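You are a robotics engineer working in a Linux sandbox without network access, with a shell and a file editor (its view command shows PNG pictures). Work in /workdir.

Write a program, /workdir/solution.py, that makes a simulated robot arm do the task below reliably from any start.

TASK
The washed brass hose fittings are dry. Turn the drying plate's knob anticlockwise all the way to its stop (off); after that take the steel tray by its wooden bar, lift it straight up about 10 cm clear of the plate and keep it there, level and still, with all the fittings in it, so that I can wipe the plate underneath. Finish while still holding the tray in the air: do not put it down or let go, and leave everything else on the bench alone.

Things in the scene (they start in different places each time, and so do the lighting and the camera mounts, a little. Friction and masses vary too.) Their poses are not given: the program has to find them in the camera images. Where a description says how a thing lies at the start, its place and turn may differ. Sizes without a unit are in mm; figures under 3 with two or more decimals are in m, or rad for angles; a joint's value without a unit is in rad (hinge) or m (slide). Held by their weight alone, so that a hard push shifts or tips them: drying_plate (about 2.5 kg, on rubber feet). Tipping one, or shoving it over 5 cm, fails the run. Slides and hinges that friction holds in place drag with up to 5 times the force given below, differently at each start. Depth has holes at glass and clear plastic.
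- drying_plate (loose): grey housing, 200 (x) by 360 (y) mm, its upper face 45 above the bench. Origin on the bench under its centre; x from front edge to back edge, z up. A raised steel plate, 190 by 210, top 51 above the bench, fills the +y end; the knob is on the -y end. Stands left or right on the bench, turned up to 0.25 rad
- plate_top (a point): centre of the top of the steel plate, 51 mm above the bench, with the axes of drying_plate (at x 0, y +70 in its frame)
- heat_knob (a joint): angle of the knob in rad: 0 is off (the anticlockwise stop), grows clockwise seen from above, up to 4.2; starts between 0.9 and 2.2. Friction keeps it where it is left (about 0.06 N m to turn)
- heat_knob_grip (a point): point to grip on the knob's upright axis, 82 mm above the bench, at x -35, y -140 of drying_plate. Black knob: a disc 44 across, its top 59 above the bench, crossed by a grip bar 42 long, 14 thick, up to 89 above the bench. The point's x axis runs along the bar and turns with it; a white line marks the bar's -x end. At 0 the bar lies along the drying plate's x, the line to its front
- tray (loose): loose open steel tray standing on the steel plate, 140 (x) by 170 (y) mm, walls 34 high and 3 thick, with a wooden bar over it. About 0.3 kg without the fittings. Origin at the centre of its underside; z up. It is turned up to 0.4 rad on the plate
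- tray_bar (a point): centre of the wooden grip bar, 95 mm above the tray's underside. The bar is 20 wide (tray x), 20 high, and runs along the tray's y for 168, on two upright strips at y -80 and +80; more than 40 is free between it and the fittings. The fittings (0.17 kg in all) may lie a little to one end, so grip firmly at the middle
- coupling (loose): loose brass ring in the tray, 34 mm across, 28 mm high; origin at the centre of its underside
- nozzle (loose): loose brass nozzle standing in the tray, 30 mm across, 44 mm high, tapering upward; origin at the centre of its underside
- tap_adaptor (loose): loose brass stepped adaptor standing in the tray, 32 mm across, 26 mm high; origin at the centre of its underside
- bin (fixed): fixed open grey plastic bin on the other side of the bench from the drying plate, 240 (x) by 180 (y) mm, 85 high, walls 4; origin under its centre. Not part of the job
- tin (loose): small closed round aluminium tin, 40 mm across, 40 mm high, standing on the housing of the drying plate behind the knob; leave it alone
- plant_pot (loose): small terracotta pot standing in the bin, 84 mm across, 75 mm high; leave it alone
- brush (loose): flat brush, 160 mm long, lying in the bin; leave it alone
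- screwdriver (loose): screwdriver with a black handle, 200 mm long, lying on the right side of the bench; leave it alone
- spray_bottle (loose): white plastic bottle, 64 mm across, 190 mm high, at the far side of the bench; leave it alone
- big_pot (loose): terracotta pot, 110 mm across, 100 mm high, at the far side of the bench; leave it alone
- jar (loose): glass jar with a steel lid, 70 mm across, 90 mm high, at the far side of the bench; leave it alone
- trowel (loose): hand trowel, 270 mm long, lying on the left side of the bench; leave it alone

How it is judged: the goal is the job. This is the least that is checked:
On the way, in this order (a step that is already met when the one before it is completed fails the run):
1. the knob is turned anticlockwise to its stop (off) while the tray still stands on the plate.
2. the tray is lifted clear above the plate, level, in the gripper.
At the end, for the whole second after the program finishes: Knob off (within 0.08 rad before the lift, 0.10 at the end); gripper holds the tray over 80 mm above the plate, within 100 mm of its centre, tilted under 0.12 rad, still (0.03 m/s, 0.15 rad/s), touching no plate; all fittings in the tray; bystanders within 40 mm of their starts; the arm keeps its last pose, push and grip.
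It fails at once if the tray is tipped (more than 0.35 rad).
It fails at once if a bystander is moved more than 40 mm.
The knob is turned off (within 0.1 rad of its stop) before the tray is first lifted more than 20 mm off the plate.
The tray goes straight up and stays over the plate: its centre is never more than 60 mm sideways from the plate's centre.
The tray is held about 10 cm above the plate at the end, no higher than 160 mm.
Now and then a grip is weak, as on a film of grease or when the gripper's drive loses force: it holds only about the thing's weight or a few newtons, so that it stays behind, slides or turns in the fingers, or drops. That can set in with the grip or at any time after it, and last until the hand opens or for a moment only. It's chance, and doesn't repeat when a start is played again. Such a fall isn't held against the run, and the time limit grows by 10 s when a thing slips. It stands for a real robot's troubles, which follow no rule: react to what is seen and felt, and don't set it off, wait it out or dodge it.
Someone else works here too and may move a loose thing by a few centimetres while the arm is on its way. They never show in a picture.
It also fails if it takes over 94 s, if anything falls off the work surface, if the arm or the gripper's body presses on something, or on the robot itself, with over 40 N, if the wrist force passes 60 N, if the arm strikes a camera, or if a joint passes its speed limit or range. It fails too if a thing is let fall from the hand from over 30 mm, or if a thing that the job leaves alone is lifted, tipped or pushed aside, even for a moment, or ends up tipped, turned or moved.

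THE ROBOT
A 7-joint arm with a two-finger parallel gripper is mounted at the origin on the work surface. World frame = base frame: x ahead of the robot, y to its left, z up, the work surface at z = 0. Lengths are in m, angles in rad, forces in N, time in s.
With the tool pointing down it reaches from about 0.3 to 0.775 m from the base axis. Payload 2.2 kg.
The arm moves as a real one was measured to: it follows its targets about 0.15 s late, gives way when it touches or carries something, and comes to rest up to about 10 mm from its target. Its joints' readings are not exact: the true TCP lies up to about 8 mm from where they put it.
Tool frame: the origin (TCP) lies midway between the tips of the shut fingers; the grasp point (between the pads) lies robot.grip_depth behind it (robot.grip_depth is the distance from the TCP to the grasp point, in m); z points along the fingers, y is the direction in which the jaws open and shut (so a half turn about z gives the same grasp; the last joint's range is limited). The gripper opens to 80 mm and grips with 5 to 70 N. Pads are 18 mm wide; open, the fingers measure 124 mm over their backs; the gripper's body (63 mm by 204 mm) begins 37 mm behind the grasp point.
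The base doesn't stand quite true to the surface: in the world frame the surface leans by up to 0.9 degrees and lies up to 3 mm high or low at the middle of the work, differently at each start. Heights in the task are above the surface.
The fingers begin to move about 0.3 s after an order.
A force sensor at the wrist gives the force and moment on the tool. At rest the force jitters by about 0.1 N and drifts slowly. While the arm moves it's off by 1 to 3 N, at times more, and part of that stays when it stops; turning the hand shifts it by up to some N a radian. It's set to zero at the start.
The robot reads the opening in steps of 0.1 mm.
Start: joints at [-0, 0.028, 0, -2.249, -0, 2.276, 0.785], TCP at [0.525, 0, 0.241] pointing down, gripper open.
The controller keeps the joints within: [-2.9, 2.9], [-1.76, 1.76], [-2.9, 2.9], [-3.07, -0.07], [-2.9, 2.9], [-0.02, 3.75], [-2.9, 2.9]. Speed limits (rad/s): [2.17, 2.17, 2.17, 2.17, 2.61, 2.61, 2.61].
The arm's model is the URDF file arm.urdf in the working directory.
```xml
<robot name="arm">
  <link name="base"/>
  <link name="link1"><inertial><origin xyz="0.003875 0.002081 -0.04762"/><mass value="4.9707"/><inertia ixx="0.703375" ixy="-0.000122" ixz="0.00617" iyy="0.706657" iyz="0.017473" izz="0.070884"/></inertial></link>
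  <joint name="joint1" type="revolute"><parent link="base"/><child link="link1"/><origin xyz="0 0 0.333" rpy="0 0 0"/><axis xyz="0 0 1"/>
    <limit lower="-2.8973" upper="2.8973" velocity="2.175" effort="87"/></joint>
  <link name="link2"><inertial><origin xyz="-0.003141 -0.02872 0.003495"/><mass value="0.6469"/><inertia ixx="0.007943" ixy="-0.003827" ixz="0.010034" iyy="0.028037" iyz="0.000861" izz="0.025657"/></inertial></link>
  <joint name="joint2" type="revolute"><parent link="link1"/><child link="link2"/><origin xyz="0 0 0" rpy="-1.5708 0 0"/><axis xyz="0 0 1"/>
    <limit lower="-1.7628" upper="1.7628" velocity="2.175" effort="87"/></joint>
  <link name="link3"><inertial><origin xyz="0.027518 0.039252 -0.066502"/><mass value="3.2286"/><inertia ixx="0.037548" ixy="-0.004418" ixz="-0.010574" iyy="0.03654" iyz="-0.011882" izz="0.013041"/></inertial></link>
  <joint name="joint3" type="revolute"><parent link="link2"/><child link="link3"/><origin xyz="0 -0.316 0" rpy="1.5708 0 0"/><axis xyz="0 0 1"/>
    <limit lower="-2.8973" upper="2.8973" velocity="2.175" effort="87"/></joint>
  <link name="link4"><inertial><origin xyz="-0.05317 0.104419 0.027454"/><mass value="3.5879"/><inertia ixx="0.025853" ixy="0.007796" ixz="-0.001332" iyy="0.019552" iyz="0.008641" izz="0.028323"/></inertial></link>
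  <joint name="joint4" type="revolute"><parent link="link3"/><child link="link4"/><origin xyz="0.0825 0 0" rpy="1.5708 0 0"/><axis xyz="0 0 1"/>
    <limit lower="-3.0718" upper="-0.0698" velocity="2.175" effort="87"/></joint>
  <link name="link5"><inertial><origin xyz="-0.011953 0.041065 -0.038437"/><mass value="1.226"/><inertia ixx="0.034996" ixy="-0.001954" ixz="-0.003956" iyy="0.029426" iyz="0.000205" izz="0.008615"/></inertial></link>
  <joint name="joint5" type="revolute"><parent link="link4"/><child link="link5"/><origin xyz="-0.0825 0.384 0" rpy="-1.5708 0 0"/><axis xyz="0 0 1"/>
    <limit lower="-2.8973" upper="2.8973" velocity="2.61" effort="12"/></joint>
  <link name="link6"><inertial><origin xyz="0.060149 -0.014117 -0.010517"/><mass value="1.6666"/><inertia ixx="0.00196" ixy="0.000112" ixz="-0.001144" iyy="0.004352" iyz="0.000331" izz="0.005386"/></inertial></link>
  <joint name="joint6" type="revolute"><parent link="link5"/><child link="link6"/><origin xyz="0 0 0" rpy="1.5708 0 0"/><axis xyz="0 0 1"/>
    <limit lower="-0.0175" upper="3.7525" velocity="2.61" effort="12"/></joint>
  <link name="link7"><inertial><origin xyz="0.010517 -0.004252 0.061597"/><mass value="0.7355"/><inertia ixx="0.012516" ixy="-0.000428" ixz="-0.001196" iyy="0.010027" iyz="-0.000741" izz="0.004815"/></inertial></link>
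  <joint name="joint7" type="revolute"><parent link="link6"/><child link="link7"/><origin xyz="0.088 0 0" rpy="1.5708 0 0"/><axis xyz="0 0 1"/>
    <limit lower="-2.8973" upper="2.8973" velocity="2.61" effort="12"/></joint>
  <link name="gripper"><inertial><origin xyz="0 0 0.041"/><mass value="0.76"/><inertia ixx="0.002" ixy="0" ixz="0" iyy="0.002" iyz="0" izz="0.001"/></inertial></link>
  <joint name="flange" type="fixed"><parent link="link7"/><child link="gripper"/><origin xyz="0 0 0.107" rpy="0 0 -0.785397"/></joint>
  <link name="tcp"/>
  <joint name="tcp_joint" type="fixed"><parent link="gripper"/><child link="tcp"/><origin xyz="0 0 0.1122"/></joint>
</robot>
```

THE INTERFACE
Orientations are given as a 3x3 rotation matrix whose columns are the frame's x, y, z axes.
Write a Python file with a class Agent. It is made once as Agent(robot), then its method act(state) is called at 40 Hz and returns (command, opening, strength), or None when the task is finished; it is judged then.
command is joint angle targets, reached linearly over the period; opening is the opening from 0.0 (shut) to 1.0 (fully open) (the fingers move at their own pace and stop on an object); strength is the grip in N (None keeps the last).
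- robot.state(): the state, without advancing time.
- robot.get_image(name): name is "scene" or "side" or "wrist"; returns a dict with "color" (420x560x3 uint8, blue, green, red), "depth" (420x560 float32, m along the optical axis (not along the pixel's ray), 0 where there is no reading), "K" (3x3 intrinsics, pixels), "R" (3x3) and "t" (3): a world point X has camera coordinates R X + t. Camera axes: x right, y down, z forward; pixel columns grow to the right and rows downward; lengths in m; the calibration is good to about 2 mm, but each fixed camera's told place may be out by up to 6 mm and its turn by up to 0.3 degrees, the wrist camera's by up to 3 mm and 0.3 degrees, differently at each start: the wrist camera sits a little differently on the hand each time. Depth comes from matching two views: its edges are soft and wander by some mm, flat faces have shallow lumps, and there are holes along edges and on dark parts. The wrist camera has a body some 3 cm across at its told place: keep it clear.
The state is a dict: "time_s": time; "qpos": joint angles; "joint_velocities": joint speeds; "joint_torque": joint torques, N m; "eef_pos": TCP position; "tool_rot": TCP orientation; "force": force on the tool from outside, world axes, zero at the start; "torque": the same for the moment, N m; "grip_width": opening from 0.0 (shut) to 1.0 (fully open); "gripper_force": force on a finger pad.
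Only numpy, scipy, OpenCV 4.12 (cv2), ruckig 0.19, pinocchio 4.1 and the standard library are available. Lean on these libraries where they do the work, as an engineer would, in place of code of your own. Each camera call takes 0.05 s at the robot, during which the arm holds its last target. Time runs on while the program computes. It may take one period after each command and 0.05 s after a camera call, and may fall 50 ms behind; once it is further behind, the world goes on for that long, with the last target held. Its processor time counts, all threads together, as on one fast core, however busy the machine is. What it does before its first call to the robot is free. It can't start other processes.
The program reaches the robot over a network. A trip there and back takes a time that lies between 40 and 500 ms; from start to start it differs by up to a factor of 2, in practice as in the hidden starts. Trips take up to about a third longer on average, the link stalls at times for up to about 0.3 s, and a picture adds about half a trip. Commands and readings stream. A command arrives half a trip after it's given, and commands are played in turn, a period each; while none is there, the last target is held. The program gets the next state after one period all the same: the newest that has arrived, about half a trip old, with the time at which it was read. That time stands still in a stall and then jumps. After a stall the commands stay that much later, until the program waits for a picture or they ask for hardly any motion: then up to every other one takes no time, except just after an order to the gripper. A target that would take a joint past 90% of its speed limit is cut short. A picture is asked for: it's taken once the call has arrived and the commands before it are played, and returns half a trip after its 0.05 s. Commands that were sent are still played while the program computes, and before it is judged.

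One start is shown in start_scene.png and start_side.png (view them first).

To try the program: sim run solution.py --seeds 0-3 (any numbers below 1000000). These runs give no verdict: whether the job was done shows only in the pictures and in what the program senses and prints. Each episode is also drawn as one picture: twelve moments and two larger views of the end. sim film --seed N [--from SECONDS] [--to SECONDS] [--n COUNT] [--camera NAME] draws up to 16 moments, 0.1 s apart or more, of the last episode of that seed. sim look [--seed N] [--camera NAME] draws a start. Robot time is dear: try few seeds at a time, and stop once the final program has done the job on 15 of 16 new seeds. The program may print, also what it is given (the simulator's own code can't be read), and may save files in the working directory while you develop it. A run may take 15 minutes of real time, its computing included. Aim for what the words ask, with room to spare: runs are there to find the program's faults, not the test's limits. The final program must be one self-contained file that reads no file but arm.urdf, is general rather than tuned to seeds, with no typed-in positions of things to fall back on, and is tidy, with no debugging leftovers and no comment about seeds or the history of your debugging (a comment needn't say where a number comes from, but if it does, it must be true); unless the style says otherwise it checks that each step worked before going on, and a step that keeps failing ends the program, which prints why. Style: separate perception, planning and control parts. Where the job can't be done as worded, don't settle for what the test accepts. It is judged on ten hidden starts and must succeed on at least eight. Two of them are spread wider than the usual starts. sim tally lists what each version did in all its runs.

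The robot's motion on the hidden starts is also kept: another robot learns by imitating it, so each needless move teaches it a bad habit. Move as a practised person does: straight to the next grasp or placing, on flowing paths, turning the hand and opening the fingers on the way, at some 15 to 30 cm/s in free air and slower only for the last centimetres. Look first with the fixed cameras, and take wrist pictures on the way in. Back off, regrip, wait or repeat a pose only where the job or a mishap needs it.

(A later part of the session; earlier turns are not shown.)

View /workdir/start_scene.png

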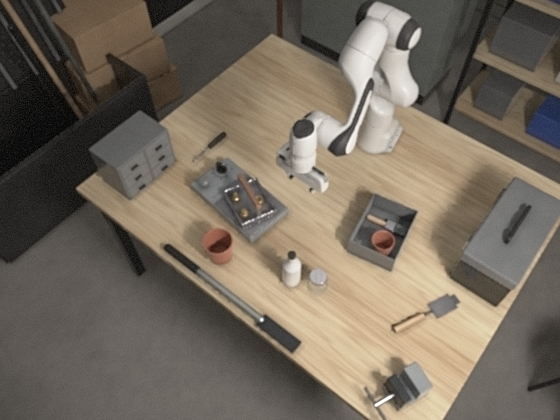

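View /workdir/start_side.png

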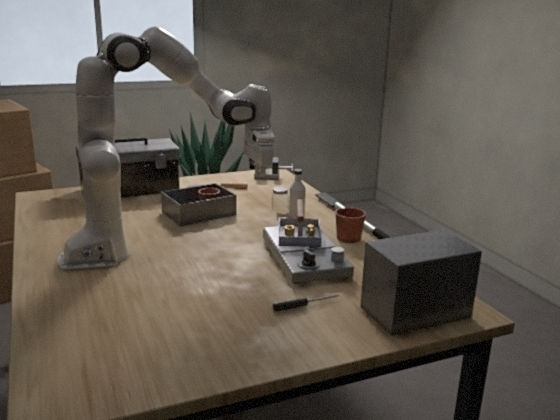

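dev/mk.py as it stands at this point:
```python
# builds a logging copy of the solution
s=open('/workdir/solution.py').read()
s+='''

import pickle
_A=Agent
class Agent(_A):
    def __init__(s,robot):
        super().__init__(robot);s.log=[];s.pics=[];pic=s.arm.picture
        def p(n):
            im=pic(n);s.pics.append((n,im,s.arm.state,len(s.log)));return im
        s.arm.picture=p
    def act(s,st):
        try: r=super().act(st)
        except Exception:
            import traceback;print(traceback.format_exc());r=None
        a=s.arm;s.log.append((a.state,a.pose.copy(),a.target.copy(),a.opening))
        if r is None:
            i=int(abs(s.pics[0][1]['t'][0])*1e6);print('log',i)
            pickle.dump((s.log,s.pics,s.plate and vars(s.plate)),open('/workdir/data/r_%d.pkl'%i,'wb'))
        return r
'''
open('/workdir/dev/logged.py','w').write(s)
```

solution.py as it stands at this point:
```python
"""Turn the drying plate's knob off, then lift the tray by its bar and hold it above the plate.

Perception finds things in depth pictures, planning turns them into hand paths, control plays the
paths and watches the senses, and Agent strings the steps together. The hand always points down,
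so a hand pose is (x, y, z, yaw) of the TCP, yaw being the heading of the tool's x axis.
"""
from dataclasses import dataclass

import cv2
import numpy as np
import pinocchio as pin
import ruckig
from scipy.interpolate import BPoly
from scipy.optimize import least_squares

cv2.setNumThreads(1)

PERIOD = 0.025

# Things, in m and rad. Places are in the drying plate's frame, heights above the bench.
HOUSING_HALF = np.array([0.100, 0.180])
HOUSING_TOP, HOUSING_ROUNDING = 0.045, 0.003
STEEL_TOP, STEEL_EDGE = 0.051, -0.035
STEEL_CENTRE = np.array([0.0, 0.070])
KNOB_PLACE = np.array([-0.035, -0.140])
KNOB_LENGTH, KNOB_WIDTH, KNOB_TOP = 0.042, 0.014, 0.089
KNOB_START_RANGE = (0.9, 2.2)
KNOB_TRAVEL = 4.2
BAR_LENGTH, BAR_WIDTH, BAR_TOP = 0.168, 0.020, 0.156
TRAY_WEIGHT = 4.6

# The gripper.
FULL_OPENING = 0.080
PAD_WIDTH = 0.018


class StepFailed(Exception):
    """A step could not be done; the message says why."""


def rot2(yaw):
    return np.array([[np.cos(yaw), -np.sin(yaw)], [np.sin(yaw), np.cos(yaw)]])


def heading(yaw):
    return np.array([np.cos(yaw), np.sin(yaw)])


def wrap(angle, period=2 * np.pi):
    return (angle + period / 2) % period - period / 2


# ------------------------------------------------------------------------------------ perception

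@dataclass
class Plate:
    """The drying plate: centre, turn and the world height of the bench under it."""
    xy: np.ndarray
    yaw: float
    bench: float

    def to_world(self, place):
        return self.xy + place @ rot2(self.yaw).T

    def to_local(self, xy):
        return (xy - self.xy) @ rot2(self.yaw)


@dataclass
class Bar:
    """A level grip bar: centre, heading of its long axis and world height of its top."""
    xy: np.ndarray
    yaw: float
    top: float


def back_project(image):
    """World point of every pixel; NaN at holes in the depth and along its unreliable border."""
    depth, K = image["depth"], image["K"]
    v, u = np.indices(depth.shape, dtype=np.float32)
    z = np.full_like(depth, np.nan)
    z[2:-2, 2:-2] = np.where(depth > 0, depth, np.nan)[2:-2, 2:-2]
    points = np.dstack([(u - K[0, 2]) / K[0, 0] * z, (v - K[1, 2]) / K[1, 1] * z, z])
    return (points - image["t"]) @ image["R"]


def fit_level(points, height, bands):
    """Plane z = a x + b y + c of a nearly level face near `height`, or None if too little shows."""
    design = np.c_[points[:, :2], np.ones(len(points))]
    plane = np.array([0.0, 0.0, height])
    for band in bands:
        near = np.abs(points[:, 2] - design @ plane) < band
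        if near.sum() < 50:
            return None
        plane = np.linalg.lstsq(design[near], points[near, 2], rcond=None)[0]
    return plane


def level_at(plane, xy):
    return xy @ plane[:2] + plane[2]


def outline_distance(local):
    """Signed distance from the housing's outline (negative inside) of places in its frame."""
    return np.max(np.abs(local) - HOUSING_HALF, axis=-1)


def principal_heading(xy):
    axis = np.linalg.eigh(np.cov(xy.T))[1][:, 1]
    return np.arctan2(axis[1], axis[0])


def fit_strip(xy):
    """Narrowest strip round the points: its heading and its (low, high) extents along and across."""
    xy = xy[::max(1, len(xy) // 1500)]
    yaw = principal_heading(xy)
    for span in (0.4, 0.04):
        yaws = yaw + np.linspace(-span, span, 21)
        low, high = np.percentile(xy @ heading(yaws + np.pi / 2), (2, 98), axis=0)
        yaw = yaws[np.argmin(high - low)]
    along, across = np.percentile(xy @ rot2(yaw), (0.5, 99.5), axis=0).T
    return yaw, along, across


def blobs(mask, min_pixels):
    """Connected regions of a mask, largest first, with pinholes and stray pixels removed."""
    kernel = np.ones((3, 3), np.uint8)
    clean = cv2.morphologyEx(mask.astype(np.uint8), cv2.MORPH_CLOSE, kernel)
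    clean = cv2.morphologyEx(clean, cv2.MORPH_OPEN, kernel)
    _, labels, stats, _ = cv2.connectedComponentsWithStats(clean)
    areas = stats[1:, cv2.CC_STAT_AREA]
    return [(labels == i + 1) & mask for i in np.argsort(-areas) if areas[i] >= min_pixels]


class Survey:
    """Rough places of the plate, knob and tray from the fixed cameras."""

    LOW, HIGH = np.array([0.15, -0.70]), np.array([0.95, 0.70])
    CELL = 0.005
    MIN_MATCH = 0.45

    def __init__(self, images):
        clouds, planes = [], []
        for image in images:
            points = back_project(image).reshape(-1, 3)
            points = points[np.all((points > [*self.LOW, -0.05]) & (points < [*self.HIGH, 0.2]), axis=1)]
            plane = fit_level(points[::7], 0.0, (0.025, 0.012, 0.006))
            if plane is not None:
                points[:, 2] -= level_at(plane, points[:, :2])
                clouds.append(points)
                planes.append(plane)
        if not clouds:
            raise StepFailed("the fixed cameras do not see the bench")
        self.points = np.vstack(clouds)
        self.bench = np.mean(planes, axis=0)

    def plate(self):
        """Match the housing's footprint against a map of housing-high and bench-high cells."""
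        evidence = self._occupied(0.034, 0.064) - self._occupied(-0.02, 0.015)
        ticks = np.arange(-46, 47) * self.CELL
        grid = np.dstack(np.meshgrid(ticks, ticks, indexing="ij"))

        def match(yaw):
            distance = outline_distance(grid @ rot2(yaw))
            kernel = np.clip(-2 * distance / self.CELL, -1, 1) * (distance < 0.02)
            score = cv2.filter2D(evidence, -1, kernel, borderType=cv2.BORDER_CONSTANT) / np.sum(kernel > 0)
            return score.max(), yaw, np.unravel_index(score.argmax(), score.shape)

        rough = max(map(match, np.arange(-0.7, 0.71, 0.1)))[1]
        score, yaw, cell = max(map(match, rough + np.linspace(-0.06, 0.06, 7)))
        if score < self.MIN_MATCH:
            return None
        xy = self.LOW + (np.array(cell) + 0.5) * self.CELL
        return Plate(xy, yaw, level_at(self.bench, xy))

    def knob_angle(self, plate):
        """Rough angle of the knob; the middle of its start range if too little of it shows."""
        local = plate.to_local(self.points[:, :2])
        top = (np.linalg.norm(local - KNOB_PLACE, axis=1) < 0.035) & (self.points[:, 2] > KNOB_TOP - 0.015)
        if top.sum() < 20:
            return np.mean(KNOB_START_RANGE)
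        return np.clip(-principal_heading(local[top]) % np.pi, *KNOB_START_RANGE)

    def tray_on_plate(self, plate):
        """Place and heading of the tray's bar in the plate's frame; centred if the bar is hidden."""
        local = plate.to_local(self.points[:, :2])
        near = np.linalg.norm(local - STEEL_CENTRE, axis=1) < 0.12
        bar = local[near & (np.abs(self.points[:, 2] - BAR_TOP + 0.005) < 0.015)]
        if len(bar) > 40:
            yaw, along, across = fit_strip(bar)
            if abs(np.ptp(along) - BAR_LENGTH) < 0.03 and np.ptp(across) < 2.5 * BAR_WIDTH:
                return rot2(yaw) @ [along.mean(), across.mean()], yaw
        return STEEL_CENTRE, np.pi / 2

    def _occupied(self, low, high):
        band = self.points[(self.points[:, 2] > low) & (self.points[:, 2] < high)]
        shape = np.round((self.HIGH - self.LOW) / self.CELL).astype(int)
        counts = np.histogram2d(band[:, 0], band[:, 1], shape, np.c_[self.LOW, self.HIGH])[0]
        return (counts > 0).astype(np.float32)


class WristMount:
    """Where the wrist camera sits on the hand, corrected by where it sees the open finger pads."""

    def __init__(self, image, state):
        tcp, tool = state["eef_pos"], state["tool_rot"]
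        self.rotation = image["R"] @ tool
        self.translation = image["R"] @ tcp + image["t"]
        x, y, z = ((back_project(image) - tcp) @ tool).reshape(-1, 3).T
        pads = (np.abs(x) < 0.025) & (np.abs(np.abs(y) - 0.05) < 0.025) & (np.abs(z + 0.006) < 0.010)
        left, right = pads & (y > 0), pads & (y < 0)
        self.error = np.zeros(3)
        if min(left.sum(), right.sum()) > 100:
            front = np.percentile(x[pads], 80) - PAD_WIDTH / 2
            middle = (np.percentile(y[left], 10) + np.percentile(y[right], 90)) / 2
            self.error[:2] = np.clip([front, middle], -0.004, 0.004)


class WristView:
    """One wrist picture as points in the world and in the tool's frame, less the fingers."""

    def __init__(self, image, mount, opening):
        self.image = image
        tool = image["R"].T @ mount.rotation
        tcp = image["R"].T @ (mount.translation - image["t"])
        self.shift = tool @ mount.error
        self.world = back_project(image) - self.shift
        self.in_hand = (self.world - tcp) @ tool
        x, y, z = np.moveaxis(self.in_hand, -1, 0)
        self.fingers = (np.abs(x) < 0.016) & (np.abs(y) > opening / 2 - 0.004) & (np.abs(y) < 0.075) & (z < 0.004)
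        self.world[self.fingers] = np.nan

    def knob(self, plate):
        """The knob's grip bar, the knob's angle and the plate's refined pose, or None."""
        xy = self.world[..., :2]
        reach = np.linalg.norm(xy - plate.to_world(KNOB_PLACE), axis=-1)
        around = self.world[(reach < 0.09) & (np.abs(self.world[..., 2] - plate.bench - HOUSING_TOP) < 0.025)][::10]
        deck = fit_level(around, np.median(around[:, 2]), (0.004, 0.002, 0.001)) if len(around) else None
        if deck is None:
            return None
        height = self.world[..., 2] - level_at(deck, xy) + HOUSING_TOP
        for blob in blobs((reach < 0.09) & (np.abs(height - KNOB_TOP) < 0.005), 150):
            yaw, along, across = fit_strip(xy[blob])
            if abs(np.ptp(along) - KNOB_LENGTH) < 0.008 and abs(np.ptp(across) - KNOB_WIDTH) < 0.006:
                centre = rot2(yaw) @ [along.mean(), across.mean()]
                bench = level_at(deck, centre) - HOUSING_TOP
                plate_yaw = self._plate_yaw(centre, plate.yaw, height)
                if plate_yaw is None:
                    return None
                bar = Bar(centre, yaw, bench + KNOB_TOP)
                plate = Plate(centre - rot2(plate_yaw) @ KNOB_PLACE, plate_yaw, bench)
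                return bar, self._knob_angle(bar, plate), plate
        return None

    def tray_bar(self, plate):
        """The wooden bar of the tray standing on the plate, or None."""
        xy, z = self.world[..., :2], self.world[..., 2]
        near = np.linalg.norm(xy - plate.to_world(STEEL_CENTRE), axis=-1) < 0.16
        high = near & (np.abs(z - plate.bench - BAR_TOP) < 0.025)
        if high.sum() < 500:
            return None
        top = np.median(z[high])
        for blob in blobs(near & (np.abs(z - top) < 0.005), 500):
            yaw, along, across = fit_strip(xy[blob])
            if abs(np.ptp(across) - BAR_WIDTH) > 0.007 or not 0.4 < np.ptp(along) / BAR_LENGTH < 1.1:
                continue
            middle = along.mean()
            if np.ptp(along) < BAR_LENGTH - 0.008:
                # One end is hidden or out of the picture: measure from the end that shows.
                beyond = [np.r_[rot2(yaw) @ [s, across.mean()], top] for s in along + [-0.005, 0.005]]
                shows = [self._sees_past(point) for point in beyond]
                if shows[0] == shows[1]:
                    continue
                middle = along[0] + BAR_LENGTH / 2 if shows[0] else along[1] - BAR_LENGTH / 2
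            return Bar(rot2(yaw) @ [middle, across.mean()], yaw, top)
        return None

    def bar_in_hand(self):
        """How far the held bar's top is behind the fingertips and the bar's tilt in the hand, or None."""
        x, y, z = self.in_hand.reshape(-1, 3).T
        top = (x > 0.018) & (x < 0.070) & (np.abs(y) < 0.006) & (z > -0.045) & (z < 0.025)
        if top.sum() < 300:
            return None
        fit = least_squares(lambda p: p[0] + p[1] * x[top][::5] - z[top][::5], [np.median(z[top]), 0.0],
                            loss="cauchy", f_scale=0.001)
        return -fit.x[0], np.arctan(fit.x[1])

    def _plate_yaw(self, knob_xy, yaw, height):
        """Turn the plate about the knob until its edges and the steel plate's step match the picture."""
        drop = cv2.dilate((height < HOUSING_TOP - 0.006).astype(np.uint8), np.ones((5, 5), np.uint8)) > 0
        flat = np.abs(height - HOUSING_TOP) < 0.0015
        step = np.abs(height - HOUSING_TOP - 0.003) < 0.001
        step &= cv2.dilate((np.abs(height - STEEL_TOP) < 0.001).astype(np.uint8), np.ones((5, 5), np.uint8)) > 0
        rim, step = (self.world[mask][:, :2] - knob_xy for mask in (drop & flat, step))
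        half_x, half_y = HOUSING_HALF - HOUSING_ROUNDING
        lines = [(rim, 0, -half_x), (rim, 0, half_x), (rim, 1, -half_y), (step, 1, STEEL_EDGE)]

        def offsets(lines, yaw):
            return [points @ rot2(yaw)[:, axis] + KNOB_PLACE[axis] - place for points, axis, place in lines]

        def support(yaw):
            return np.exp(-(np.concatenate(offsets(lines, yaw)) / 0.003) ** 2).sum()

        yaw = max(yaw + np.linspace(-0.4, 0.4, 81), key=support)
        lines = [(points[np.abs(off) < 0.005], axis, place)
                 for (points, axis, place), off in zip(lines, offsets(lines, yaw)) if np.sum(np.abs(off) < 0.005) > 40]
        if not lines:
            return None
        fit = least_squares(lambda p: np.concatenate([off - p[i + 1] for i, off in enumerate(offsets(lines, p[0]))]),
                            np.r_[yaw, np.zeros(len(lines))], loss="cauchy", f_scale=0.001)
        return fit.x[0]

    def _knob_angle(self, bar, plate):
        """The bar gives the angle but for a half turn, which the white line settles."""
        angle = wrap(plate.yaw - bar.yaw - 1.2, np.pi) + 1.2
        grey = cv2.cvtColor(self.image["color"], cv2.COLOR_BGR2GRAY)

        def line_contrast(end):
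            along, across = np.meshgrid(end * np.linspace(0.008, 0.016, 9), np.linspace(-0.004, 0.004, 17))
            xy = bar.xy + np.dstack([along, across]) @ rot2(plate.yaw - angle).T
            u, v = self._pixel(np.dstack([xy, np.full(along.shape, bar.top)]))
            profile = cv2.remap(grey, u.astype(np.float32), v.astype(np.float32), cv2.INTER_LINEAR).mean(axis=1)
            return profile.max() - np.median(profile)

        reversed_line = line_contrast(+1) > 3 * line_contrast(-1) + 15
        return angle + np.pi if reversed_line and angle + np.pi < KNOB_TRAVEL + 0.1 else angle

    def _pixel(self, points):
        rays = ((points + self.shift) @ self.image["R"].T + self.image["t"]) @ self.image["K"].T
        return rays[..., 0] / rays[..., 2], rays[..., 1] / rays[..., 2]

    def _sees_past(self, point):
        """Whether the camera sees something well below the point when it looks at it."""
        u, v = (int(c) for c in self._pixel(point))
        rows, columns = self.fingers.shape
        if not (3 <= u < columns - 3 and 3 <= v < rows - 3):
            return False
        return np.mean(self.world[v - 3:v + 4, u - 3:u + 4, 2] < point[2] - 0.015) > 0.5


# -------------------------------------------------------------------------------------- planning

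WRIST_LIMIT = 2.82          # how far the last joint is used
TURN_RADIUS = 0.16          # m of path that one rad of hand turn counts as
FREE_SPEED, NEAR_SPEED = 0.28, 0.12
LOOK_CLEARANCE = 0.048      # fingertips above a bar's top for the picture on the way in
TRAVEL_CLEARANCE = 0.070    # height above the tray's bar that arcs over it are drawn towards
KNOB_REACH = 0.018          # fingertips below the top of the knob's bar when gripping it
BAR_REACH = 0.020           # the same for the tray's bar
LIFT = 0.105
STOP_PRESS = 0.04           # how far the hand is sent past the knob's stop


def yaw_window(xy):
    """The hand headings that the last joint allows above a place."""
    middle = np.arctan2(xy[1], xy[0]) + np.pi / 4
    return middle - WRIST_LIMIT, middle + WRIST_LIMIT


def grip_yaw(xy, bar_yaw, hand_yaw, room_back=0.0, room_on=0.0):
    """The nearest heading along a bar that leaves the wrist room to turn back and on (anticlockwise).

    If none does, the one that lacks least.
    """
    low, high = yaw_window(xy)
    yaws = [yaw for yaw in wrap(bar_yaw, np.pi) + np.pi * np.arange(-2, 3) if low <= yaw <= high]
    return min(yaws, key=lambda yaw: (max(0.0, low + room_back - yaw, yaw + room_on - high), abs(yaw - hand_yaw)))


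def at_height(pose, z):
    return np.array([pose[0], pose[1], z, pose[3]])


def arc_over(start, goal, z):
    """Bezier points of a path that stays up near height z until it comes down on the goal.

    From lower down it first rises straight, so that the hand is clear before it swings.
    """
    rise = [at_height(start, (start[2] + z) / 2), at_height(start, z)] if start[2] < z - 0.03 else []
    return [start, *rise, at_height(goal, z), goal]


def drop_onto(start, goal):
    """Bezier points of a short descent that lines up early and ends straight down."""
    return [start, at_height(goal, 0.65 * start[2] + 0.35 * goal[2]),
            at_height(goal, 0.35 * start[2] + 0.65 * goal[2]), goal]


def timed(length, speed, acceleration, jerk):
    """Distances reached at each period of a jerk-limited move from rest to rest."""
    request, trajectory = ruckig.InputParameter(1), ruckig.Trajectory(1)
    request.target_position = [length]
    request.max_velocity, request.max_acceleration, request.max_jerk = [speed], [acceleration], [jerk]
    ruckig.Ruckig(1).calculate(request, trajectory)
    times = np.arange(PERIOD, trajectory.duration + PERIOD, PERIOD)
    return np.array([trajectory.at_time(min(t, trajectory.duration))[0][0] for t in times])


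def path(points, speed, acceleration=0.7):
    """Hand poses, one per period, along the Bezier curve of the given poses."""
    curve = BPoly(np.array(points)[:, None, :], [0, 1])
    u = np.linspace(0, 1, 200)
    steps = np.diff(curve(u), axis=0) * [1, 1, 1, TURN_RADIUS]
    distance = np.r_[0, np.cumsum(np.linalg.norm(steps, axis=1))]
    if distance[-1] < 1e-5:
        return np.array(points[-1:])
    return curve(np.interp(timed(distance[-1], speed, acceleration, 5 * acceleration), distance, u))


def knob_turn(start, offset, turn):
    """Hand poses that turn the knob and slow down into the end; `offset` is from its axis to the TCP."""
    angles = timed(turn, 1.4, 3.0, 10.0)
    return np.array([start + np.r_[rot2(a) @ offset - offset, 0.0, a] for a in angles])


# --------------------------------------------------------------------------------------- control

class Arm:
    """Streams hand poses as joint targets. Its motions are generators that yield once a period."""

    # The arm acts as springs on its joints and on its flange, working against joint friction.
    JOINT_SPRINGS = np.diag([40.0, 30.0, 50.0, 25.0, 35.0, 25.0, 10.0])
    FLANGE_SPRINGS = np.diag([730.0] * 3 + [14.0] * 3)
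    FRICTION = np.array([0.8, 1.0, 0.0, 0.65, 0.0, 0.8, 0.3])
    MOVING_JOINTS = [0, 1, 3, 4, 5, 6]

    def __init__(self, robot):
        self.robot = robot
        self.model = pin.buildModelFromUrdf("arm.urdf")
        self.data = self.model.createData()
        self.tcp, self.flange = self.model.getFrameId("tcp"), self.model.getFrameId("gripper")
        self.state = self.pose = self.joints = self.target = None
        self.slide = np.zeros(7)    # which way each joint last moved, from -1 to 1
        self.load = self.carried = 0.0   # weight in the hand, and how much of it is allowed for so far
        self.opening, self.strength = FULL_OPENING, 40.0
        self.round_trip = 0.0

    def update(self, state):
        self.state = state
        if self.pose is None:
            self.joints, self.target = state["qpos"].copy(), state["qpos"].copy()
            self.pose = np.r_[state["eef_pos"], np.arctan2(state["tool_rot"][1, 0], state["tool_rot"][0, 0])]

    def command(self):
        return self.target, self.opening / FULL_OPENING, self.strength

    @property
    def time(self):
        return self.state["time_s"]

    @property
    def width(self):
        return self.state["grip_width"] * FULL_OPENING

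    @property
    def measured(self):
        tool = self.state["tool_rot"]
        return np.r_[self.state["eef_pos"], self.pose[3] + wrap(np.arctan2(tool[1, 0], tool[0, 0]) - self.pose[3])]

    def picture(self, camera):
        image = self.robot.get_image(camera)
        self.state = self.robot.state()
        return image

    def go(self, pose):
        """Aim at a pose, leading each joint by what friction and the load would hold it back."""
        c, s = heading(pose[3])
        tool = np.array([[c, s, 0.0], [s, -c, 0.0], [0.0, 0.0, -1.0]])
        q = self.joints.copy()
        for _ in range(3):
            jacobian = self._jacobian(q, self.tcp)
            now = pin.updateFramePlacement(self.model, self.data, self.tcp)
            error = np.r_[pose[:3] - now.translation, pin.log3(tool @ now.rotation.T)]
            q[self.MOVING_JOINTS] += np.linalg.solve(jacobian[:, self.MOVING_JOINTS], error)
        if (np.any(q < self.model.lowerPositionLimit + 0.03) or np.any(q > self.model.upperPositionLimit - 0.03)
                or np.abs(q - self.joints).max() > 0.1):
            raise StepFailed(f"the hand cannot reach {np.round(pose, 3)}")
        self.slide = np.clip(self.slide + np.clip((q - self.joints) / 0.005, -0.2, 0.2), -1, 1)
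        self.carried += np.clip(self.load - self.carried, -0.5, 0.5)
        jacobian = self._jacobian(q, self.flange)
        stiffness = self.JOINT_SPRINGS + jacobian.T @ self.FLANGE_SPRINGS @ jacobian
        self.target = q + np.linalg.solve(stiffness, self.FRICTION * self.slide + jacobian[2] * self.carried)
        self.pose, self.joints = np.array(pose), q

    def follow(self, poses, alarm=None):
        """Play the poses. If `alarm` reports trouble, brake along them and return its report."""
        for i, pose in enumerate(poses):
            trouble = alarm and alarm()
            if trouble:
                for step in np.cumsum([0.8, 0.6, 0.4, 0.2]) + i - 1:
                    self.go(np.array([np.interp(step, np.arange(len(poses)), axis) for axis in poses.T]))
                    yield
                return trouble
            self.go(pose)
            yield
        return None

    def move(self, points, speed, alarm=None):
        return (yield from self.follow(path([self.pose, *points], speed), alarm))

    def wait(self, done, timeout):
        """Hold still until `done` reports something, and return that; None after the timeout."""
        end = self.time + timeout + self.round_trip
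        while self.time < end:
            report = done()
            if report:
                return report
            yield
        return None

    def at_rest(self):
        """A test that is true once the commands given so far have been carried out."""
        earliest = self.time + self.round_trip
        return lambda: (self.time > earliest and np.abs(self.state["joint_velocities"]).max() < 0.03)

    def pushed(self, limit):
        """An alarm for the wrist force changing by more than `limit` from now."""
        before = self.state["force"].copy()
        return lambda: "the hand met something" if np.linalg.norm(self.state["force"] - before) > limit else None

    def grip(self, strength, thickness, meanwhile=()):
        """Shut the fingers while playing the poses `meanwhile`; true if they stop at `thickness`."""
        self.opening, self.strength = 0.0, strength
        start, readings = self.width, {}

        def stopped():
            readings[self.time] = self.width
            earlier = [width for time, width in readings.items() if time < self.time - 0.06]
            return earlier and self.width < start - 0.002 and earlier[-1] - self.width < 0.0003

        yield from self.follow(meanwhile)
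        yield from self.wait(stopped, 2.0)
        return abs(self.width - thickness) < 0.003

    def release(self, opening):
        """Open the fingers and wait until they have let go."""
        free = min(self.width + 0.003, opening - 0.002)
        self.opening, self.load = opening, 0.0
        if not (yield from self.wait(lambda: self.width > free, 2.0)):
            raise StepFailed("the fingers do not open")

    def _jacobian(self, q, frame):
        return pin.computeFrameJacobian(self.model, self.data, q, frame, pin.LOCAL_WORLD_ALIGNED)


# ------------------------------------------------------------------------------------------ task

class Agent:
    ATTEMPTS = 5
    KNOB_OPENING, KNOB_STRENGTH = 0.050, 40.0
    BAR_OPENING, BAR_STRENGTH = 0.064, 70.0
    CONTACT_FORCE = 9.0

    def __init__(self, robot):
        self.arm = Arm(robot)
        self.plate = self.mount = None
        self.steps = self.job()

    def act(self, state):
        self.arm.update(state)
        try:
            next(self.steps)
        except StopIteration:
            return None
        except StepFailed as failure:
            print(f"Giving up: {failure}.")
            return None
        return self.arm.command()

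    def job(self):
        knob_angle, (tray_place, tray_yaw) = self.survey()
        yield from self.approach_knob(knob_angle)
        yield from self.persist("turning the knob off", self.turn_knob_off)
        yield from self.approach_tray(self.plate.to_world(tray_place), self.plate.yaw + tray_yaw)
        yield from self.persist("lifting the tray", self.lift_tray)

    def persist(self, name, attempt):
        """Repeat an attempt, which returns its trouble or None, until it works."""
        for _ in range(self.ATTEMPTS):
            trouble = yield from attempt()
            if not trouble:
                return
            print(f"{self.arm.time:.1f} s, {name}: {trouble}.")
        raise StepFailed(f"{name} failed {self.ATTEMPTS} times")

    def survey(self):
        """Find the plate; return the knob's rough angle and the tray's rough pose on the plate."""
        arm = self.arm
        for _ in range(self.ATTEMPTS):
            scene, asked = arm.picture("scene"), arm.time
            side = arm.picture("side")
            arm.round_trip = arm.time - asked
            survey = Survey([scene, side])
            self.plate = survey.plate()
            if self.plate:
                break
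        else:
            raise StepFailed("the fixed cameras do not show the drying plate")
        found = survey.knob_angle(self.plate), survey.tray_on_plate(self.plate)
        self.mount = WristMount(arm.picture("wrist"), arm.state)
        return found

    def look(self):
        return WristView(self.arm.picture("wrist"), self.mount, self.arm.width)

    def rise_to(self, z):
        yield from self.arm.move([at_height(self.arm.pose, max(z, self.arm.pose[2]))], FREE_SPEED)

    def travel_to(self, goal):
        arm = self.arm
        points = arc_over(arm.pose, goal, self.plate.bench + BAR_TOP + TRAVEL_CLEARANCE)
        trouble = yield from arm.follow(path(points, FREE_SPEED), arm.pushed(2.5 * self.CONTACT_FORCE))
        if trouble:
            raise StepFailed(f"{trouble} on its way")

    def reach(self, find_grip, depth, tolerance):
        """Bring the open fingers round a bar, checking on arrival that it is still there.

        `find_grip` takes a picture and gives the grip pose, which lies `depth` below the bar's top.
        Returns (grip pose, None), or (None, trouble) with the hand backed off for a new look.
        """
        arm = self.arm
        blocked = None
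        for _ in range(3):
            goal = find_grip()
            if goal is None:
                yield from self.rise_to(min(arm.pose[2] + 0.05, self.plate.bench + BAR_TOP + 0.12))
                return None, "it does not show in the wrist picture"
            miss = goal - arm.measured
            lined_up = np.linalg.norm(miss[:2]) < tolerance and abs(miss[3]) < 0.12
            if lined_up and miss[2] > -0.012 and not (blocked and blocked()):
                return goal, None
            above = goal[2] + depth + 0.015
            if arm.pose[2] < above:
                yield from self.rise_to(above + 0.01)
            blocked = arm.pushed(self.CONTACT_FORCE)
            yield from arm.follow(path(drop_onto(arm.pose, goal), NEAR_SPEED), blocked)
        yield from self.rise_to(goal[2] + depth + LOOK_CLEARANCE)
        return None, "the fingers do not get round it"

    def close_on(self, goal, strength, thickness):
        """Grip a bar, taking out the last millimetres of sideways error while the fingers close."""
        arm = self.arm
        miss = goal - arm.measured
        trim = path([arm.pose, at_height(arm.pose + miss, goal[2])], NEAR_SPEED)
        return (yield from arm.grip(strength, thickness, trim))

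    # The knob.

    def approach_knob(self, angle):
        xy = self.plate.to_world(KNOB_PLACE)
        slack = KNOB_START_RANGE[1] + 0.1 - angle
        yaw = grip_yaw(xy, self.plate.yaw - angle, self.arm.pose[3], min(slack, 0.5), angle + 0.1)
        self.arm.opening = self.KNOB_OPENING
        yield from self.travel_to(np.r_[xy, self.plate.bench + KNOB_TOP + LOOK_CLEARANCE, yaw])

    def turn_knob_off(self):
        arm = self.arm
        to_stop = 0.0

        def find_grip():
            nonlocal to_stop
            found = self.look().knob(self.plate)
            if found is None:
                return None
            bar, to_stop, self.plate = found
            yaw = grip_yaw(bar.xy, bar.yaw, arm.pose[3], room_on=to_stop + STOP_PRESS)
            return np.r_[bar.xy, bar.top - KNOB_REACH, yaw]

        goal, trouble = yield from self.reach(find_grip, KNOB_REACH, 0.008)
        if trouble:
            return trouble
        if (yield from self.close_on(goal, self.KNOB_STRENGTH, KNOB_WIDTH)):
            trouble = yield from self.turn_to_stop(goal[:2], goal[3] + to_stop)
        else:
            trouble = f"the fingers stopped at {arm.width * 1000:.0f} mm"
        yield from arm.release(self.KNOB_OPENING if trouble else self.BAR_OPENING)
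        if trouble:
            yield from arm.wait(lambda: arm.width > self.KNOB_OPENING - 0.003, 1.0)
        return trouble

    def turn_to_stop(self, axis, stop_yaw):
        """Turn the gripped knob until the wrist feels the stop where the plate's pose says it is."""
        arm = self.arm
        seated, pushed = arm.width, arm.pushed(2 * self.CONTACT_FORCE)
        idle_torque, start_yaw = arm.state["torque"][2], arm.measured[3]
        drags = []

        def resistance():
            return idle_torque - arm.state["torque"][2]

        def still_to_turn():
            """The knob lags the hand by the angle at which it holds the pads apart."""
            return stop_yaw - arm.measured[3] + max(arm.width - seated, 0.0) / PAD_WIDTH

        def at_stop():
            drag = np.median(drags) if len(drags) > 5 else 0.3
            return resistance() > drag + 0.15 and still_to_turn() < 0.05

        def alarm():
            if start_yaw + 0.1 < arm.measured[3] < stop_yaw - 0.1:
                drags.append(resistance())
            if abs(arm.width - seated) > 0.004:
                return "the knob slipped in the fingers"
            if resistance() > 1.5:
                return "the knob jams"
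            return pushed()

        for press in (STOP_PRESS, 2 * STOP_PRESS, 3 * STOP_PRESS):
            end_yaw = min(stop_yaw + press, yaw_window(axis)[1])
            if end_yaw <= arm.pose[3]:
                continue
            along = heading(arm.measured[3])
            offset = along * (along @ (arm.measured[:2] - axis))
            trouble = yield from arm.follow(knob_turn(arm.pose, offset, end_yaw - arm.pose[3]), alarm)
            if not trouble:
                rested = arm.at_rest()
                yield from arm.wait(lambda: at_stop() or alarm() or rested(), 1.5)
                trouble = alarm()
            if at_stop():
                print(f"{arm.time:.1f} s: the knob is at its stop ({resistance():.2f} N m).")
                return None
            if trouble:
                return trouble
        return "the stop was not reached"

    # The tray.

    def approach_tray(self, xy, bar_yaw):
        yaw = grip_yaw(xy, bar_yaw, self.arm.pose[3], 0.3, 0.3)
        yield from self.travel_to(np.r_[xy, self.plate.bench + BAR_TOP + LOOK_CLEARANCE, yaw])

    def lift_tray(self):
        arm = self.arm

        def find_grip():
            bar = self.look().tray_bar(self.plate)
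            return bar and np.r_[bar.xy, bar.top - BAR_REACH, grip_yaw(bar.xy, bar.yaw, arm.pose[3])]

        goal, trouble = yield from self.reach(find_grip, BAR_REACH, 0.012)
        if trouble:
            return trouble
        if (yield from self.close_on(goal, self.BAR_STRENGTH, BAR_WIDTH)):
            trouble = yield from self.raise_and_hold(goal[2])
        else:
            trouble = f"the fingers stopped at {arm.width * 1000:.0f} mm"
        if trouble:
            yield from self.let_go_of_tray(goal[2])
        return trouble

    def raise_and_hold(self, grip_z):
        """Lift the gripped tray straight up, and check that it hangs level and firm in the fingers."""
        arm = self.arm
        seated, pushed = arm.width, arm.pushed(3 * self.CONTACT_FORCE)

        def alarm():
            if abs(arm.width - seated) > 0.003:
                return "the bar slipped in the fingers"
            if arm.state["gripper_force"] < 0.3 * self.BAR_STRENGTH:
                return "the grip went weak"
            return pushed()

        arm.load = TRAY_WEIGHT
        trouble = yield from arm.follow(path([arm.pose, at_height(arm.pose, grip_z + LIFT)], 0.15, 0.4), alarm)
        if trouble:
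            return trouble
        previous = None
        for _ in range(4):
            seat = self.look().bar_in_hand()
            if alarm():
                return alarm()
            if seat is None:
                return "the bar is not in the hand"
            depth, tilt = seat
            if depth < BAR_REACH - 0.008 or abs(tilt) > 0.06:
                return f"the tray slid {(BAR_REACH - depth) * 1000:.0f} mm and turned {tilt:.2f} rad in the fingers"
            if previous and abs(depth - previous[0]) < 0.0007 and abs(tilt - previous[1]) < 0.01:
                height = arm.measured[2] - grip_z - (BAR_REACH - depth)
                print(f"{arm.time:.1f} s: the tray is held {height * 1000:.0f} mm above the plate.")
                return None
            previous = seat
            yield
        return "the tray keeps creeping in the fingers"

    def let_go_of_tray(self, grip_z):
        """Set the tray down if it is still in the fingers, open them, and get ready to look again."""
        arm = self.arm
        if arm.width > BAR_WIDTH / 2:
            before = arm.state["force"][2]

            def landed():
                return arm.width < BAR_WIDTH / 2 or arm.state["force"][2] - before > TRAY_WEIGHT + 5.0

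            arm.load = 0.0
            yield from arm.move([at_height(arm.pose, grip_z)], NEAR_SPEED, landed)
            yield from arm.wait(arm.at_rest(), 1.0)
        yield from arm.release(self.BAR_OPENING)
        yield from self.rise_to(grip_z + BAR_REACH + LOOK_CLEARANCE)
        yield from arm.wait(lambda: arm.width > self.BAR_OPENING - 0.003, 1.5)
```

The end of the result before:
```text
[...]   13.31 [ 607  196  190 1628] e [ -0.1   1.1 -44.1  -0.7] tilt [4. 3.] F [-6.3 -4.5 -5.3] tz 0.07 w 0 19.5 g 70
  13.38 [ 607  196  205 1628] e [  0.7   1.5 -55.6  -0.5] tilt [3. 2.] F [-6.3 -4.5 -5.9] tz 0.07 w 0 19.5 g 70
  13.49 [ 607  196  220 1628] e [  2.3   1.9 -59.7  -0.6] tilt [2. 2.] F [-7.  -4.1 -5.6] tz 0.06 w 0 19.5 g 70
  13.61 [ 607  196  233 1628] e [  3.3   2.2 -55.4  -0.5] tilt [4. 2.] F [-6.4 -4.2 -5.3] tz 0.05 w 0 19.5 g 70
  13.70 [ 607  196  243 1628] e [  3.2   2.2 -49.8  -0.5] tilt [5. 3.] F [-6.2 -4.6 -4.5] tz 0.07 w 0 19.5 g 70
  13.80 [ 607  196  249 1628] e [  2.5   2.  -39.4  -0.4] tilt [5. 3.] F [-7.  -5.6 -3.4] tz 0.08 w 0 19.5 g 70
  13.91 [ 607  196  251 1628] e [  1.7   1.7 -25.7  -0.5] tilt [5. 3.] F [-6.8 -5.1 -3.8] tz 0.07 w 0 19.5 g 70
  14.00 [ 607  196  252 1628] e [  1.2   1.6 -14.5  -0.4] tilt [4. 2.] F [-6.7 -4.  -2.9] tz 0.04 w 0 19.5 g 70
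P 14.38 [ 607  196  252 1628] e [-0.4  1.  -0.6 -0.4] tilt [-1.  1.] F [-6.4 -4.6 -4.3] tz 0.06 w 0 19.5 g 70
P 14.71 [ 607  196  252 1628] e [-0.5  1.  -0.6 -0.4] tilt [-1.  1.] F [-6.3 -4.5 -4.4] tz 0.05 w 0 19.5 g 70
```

```bash
cd /workdir; python - <<'E'
s=open('/workdir/solution.py').read()
def rep(a,b):
    global s
    assert s.count(a)==1,a
    s=s.replace(a,b)
rep('''    z = np.full_like(depth, np.nan)
    z[2:-2, 2:-2] = np.where(depth > 0, depth, np.nan)[2:-2, 2:-2]
''','''    z = np.where(depth > 0, depth, np.nan)
''')
rep("NaN at holes in the depth and along its unreliable border.","NaN where the depth has a hole.")
rep('''        self.fingers = (np.abs(x) < 0.016) & (np.abs(y) > opening / 2 - 0.004) & (np.abs(y) < 0.075) & (z < 0.004)
        self.world[self.fingers] = np.nan
''','''        fingers = (np.abs(x) < 0.016) & (np.abs(y) > opening / 2 - 0.004) & (np.abs(y) < 0.075) & (z < 0.004)
        body = (np.abs(x) < 0.040) & (z < -0.038)
        self.world[fingers | body] = np.nan
''')
rep("self.fingers.shape","self.world.shape[:2]")
rep("less the fingers.","the gripper left out of the former.")
rep('''        before = self.state["force"].copy()
        return lambda: "the hand met something" if np.linalg.norm(self.state["force"] - before) > limit else None
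''','''        force, yaw = self.state["force"].copy(), self.measured[3]

        def alarm():
            drift = self.FORCE_DRIFT * abs(self.measured[3] - yaw)
            return "the hand met something" if np.linalg.norm(self.state["force"] - force) > limit + drift else None

        return alarm
''')
rep('''    MOVING_JOINTS = [0, 1, 3, 4, 5, 6]
''','''    MOVING_JOINTS = [0, 1, 3, 4, 5, 6]
    FORCE_DRIFT = 6.0   # N by which the force reading may shift per rad of hand turn
''')
rep("STOP_PRESS = 0.04  ","STOP_PRESS = 0.055 ")
rep("BAR_REACH = 0.020 ","BAR_REACH = 0.018 ")
rep("KNOB_REACH = 0.018 ","KNOB_REACH = 0.016 ")
rep("LIFT = 0.105","LIFT = 0.100")
rep('''        if (yield from self.close_on(goal, self.KNOB_STRENGTH, KNOB_WIDTH)):
            trouble = yield from self.turn_to_stop(goal[:2], goal[3] + to_stop)''','''        idle_torque = arm.state["torque"][2]
        if (yield from self.close_on(goal, self.KNOB_STRENGTH, KNOB_WIDTH)):
            trouble = yield from self.turn_to_stop(goal[:2], goal[3] + to_stop, idle_torque)''')
rep("def turn_to_stop(self, axis, stop_yaw):","def turn_to_stop(self, axis, stop_yaw, idle_torque):")
rep('''        idle_torque, start_yaw = arm.state["torque"][2], arm.measured[3]
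        drags = []''','''        start_yaw, drags = arm.measured[3], []''')
rep("arm.pushed(2.5 * self.CONTACT_FORCE)","arm.pushed(2 * self.CONTACT_FORCE)")
rep("arm.width, arm.pushed(2 * self.CONTACT_FORCE)","arm.width, arm.pushed(1.5 * self.CONTACT_FORCE)")
open('/workdir/solution.py','w').write(s)
E
cat > dev/an.py <<'E'
import pickle,sys;sys.path.insert(0,'.')
from solution import *
np.set_printoptions(precision=1,suppress=True,linewidth=220)
for k in sys.argv[1:]:
    log,pics,pl=pickle.load(open(f'data/r_{k}.pkl','rb'))
    S=Survey([pics[0][1],pics[1][1]]);p=S.plate();m=WristMount(pics[2][1],pics[2][2]);tp,ty=S.tray_on_plate(p)
    print(k,'plate',p.xy*1000,'%.2f'%p.yaw,'knob %.2f'%S.knob_angle(p),'tray',tp*1000,'%.2f'%wrap(ty-np.pi/2,np.pi),'mount',m.error*1000)
    for n,im,st,i in pics[3:]:
        if n!='wrist':continue
        V=WristView(im,m,st['grip_width']*.08);z=st['eef_pos'][2];t='  %.1f z%.0f'%(st['time_s'],z*1000)
        if np.linalg.norm(st['eef_pos'][:2]-p.to_world(KNOB_PLACE))<.08:
            r=V.knob(p)
            if r: print(t,'knob moved',(r[0].xy-p.to_world(KNOB_PLACE))*1000,'%.3f'%(r[2].yaw-p.yaw),'angle %.3f'%r[1],'miss',(r[0].xy-st['eef_pos'][:2])*1000);p=r[2]
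            else: print(t,None)
        elif st['grip_width']>.4:
            r=V.tray_bar(p)
            if r:
                e=min(np.linalg.norm(r.xy+s*.084*heading(r.yaw)-p.to_world(KNOB_PLACE)) for s in(1,-1))
                print(t,'bar',p.to_local(r.xy)*1000,'%.2f'%wrap(r.yaw-p.yaw-np.pi/2,np.pi),'miss',(r.xy-st['eef_pos'][:2])*1000,'below top %.1f'%((r.top-z)*1000),'end-knob %.0f'%(e*1000))
            else: print(t,None)
        else:
            r=V.bar_in_hand();print(t,'held',r and '%.1f %.3f'%(r[0]*1000,r[1]),'tilt',st['tool_rot'][:2,2]*1000)
E
cat > dev/go.sh <<'E'
python dev/mk.py; sim run dev/logged.py --seeds $1 | tee dev/last.txt | grep -v -e printed: -e 'drawn' | sed 's/(forces smoothed.*limit)//'; grep drawn dev/last.txt | head -1
python dev/an.py $(grep ' log ' dev/last.txt | awk '{print $2}')
E
bash dev/go.sh 2-9
```

```text
seed 2: ran (16.94 s, 0.11 s of it while the program computed)
  peaks : {'wrist_N': 12.9, 'joint_speed': 0.63}
    7.8 s: the knob is at its stop (0.33 N m).
    15.5 s: the tray is held 102 mm above the plate.
    log 392758
seed 3: ran (17.2 s, 0.12 s of it while the program computed)
  peaks : {'wrist_N': 7.85, 'joint_speed': 0.53}
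    8.3 s: the knob is at its stop (0.46 N m).
    15.8 s: the tray is held 99 mm above the plate.
    log 400121
seed 4: ran (16.91 s, 0.12 s of it while the program computed)
  peaks : {'wrist_N': 13.06, 'joint_speed': 0.65}
    7.8 s: the knob is at its stop (0.39 N m).
    15.5 s: the tray is held 101 mm above the plate.
    log 351421
seed 5: ran (16.51 s, 0.11 s of it while the program computed)
  peaks : {'wrist_N': 9.45, 'joint_speed': 0.52}
    7.9 s: the knob is at its stop (0.29 N m).
    15.1 s: the tray is held 100 mm above the plate.
    log 413521
seed 6: ran (17.27 s, 0.1 s of it while the program computed)
  peaks : {'wrist_N': 15.1, 'joint_speed': 0.63}
    7.9 s: the knob is at its stop (0.49 N m).
    15.8 s: the tray is held 101 mm above the plate.
    log 376818
seed 7: ran (23.07 s, 0.1 s of it while the program computed)
  peaks : {'wrist_N': 10.16, 'joint_speed': 0.53}
    8.6 s: the knob is at its stop (0.41 N m).
    16.8 s, lifting the tray: the grip went weak.
    21.6 s: the tray is held 101 mm above the plate.
    log 387944
seed 8: ran (18.51 s, 0.11 s of it while the program computed)
  peaks : {'wrist_N': 13.23, 'joint_speed': 0.64}
    8.9 s: the knob is at its stop (0.40 N m).
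    17.1 s: the tray is held 103 mm above the plate.
    log 385382
seed 9: ran (19.98 s, 0.12 s of it while the program computed)
  peaks : {'wrist_N': 7.43, 'joint_speed': 0.51}
    9.7 s: the knob is at its stop (0.40 N m).
    18.5 s: the tray is held 103 mm above the plate.
    log 389005
8 run
seed 2 drawn, picture: /workdir/pics/film_26_2.png
392758 plate [582.5 107.5] -0.22 knob 1.90 tray [ 1.6 71.6] 0.01 mount [-1.7  0.   0. ]
  3.0 z135 knob moved [ 6.6 -8.4] 0.027 angle 1.933 miss [ 8.1 -8.4]
  4.3 z73 knob moved [-0.7  0.9] -0.000 angle 1.902 miss [0.1 0.7]
  11.0 z204 bar [ 5.7 71.6] -0.06 miss [ 5.1 -2.1] below top -41.8 end-knob 133
  12.3 z141 bar [ 5.5 69.4] -0.04 miss [ 1.2 -3.3] below top 21.6 end-knob 131
  15.1 z244 held 21.3 -0.013 tilt [-1.  -0.1]
  15.5 z243 held 21.3 -0.012 tilt [-1.8 -0.3]
400121 plate [ 577.5 -297.5] -0.00 knob 1.50 tray [-13.8  69.8] -0.04 mount [ 1. -0.  0.]
  4.0 z123 knob moved [ 3.3 -2.1] 0.048 angle 1.420 miss [ 5. -3.]
  5.2 z72 knob moved [0.  1.4] -0.004 angle 1.416 miss [2.4 0.3]
  11.4 z203 bar [-9.1 69. ] -0.05 miss [ 3.9 -2.7] below top -44.3 end-knob 127
  12.7 z136 bar [-9.1 67.9] -0.05 miss [ 1.3 -2.7] below top 21.7 end-knob 126
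  15.4 z239 held 18.0 0.008 tilt [-1.5  0.7]
  15.8 z239 held 17.9 0.008 tilt [-1.8  0.8]
351421 plate [552.5 107.5] -0.20 knob 1.56 tray [ 0. 70.] 0.00 mount [1. 0. 0.]
  3.2 z136 knob moved [9.4 2.8] 0.005 angle 1.363 miss [11.1  2.7]
  4.8 z76 knob moved [-0.5  0.8] 0.001 angle 1.352 miss [1.6 2. ]
  11.0 z207 bar [ 5.1 80.3] -0.06 miss [7.9 7.9] below top -45.4 end-knob 141
  12.3 z139 bar [ 4.3 78.4] -0.06 miss [ 1.  -1.3] below top 21.7 end-knob 139
  15.0 z241 held 20.9 0.005 tilt [-2.8 -0.1]
  15.5 z241 held 20.8 0.005 tilt [-3.8 -0.4]
413521 plate [ 527.5 -192.5] -0.12 knob 1.39 tray [11.8 75.6] -0.06 mount [2.5 0.5 0. ]
  3.6 z133 knob moved [9.7 1.6] 0.021 angle 1.213 miss [11.   1.1]
  5.0 z68 knob moved [0.3 1.5] -0.004 angle 1.205 miss [ 1.7 -0.5]
  10.8 z200 bar [13.2 75.5] -0.05 miss [ 1.4 -2.6] below top -43.1 end-knob 139
  12.1 z135 bar [12.9 74.1] -0.04 miss [ 0.9 -3.4] below top 22.2 end-knob 137
  14.8 z237 held 20.2 -0.004 tilt [-2.4  0.7]
  15.1 z237 held 20.2 -0.005 tilt [-3.   0.8]
376818 plate [552.5 127.5] -0.06 knob 1.30 tray [-6.8 62.3] -0.37 mount [0.9 0.7 0. ]
  3.5 z137 knob moved [-0.8  1.8] 0.009 angle 1.022 miss [1.8 1.3]
  5.0 z79 knob moved [-0.8  1.6] -0.003 angle 1.019 miss [3.4 2.9]
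  11.0 z211 bar [-5.7 60.6] -0.39 miss [ 2.  -2.6] below top -45.0 end-knob 123
  12.2 z145 bar [-7.7 59.1] -0.39 miss [ 0.3 -2.1] below top 21.6 end-knob 122
  15.4 z246 held 21.9 -0.001 tilt [-2.1 -0.5]
  15.8 z246 held 21.8 -0.003 tilt [-3.1 -0.9]
387944 plate [ 432.5 -207.5] -0.12 knob 1.71 tray [-4.2 66.6] -0.35 mount [ 0.4 -1.1  0. ]
  4.0 z131 knob moved [10.7 -3.8] -0.003 angle 1.391 miss [12.2 -4.6]
  5.5 z70 knob moved [0.3 0.7] -0.003 angle 1.395 miss [ 1.8 -0.8]
  11.7 z203 bar [ 1.9 67.2] -0.19 miss [ 6.7 -2.2] below top -43.0 end-knob 126
  13.1 z137 bar [ 1.3 66.2] -0.19 miss [ 0.8 -2.3] below top 22.5 end-knob 125
  17.2 z209 bar [ 3.  66.9] -0.19 miss [-0.6  0.1] below top -49.9 end-knob 126
  18.5 z137 bar [ 2.5 65.9] -0.18 miss [ 1.  -2.2] below top 22.4 end-knob 125
  21.2 z240 held 20.8 -0.002 tilt [-3.1  0.5]
  21.6 z239 held 20.8 -0.004 tilt [-3.7  0.7]
385382 plate [462.5 332.5] 0.12 knob 2.05 tray [-3.5 64.4] -0.25 mount [-0.1 -1.4  0. ]
  3.8 z129 knob moved [0.5 8.7] 0.036 angle 1.679 miss [3.2 8.8]
  5.4 z75 knob moved [-1.2  1.2] 0.001 angle 1.694 miss [-0.1  1.3]
  12.4 z206 bar [ 2.7 64.1] -0.26 miss [7.4 0.5] below top -44.4 end-knob 124
  13.8 z140 bar [ 1.5 62. ] -0.25 miss [ 0.7 -1.8] below top 21.6 end-knob 122
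  16.6 z242 held 21.6 -0.005 tilt [-1.4 -1.1]
  17.1 z242 held 21.6 -0.005 tilt [-1.9 -1.6]
389005 plate [ 492.5 -122.5] 0.12 knob 2.00 tray [ 0. 70.] 0.00 mount [0.6 0.9 0. ]
  4.3 z133 knob moved [11.4 -7.8] 0.031 angle 1.001 miss [12.5 -7.6]
  6.7 z76 knob moved [-0.4  1.2] -0.003 angle 1.000 miss [ 1.  -0.2]
  13.1 z209 bar [ 2.1 71.7] -0.39 miss [ 3.  -0.2] below top -48.3 end-knob 134
  14.9 z139 bar [ 0.9 70.3] -0.40 miss [ 0.7 -2.1] below top 21.9 end-knob 133
  17.9 z242 held 21.7 0.010 tilt [-1.4 -0.1]
  18.5 z242 held 21.7 0.012 tilt [-1.7  0. ]
```

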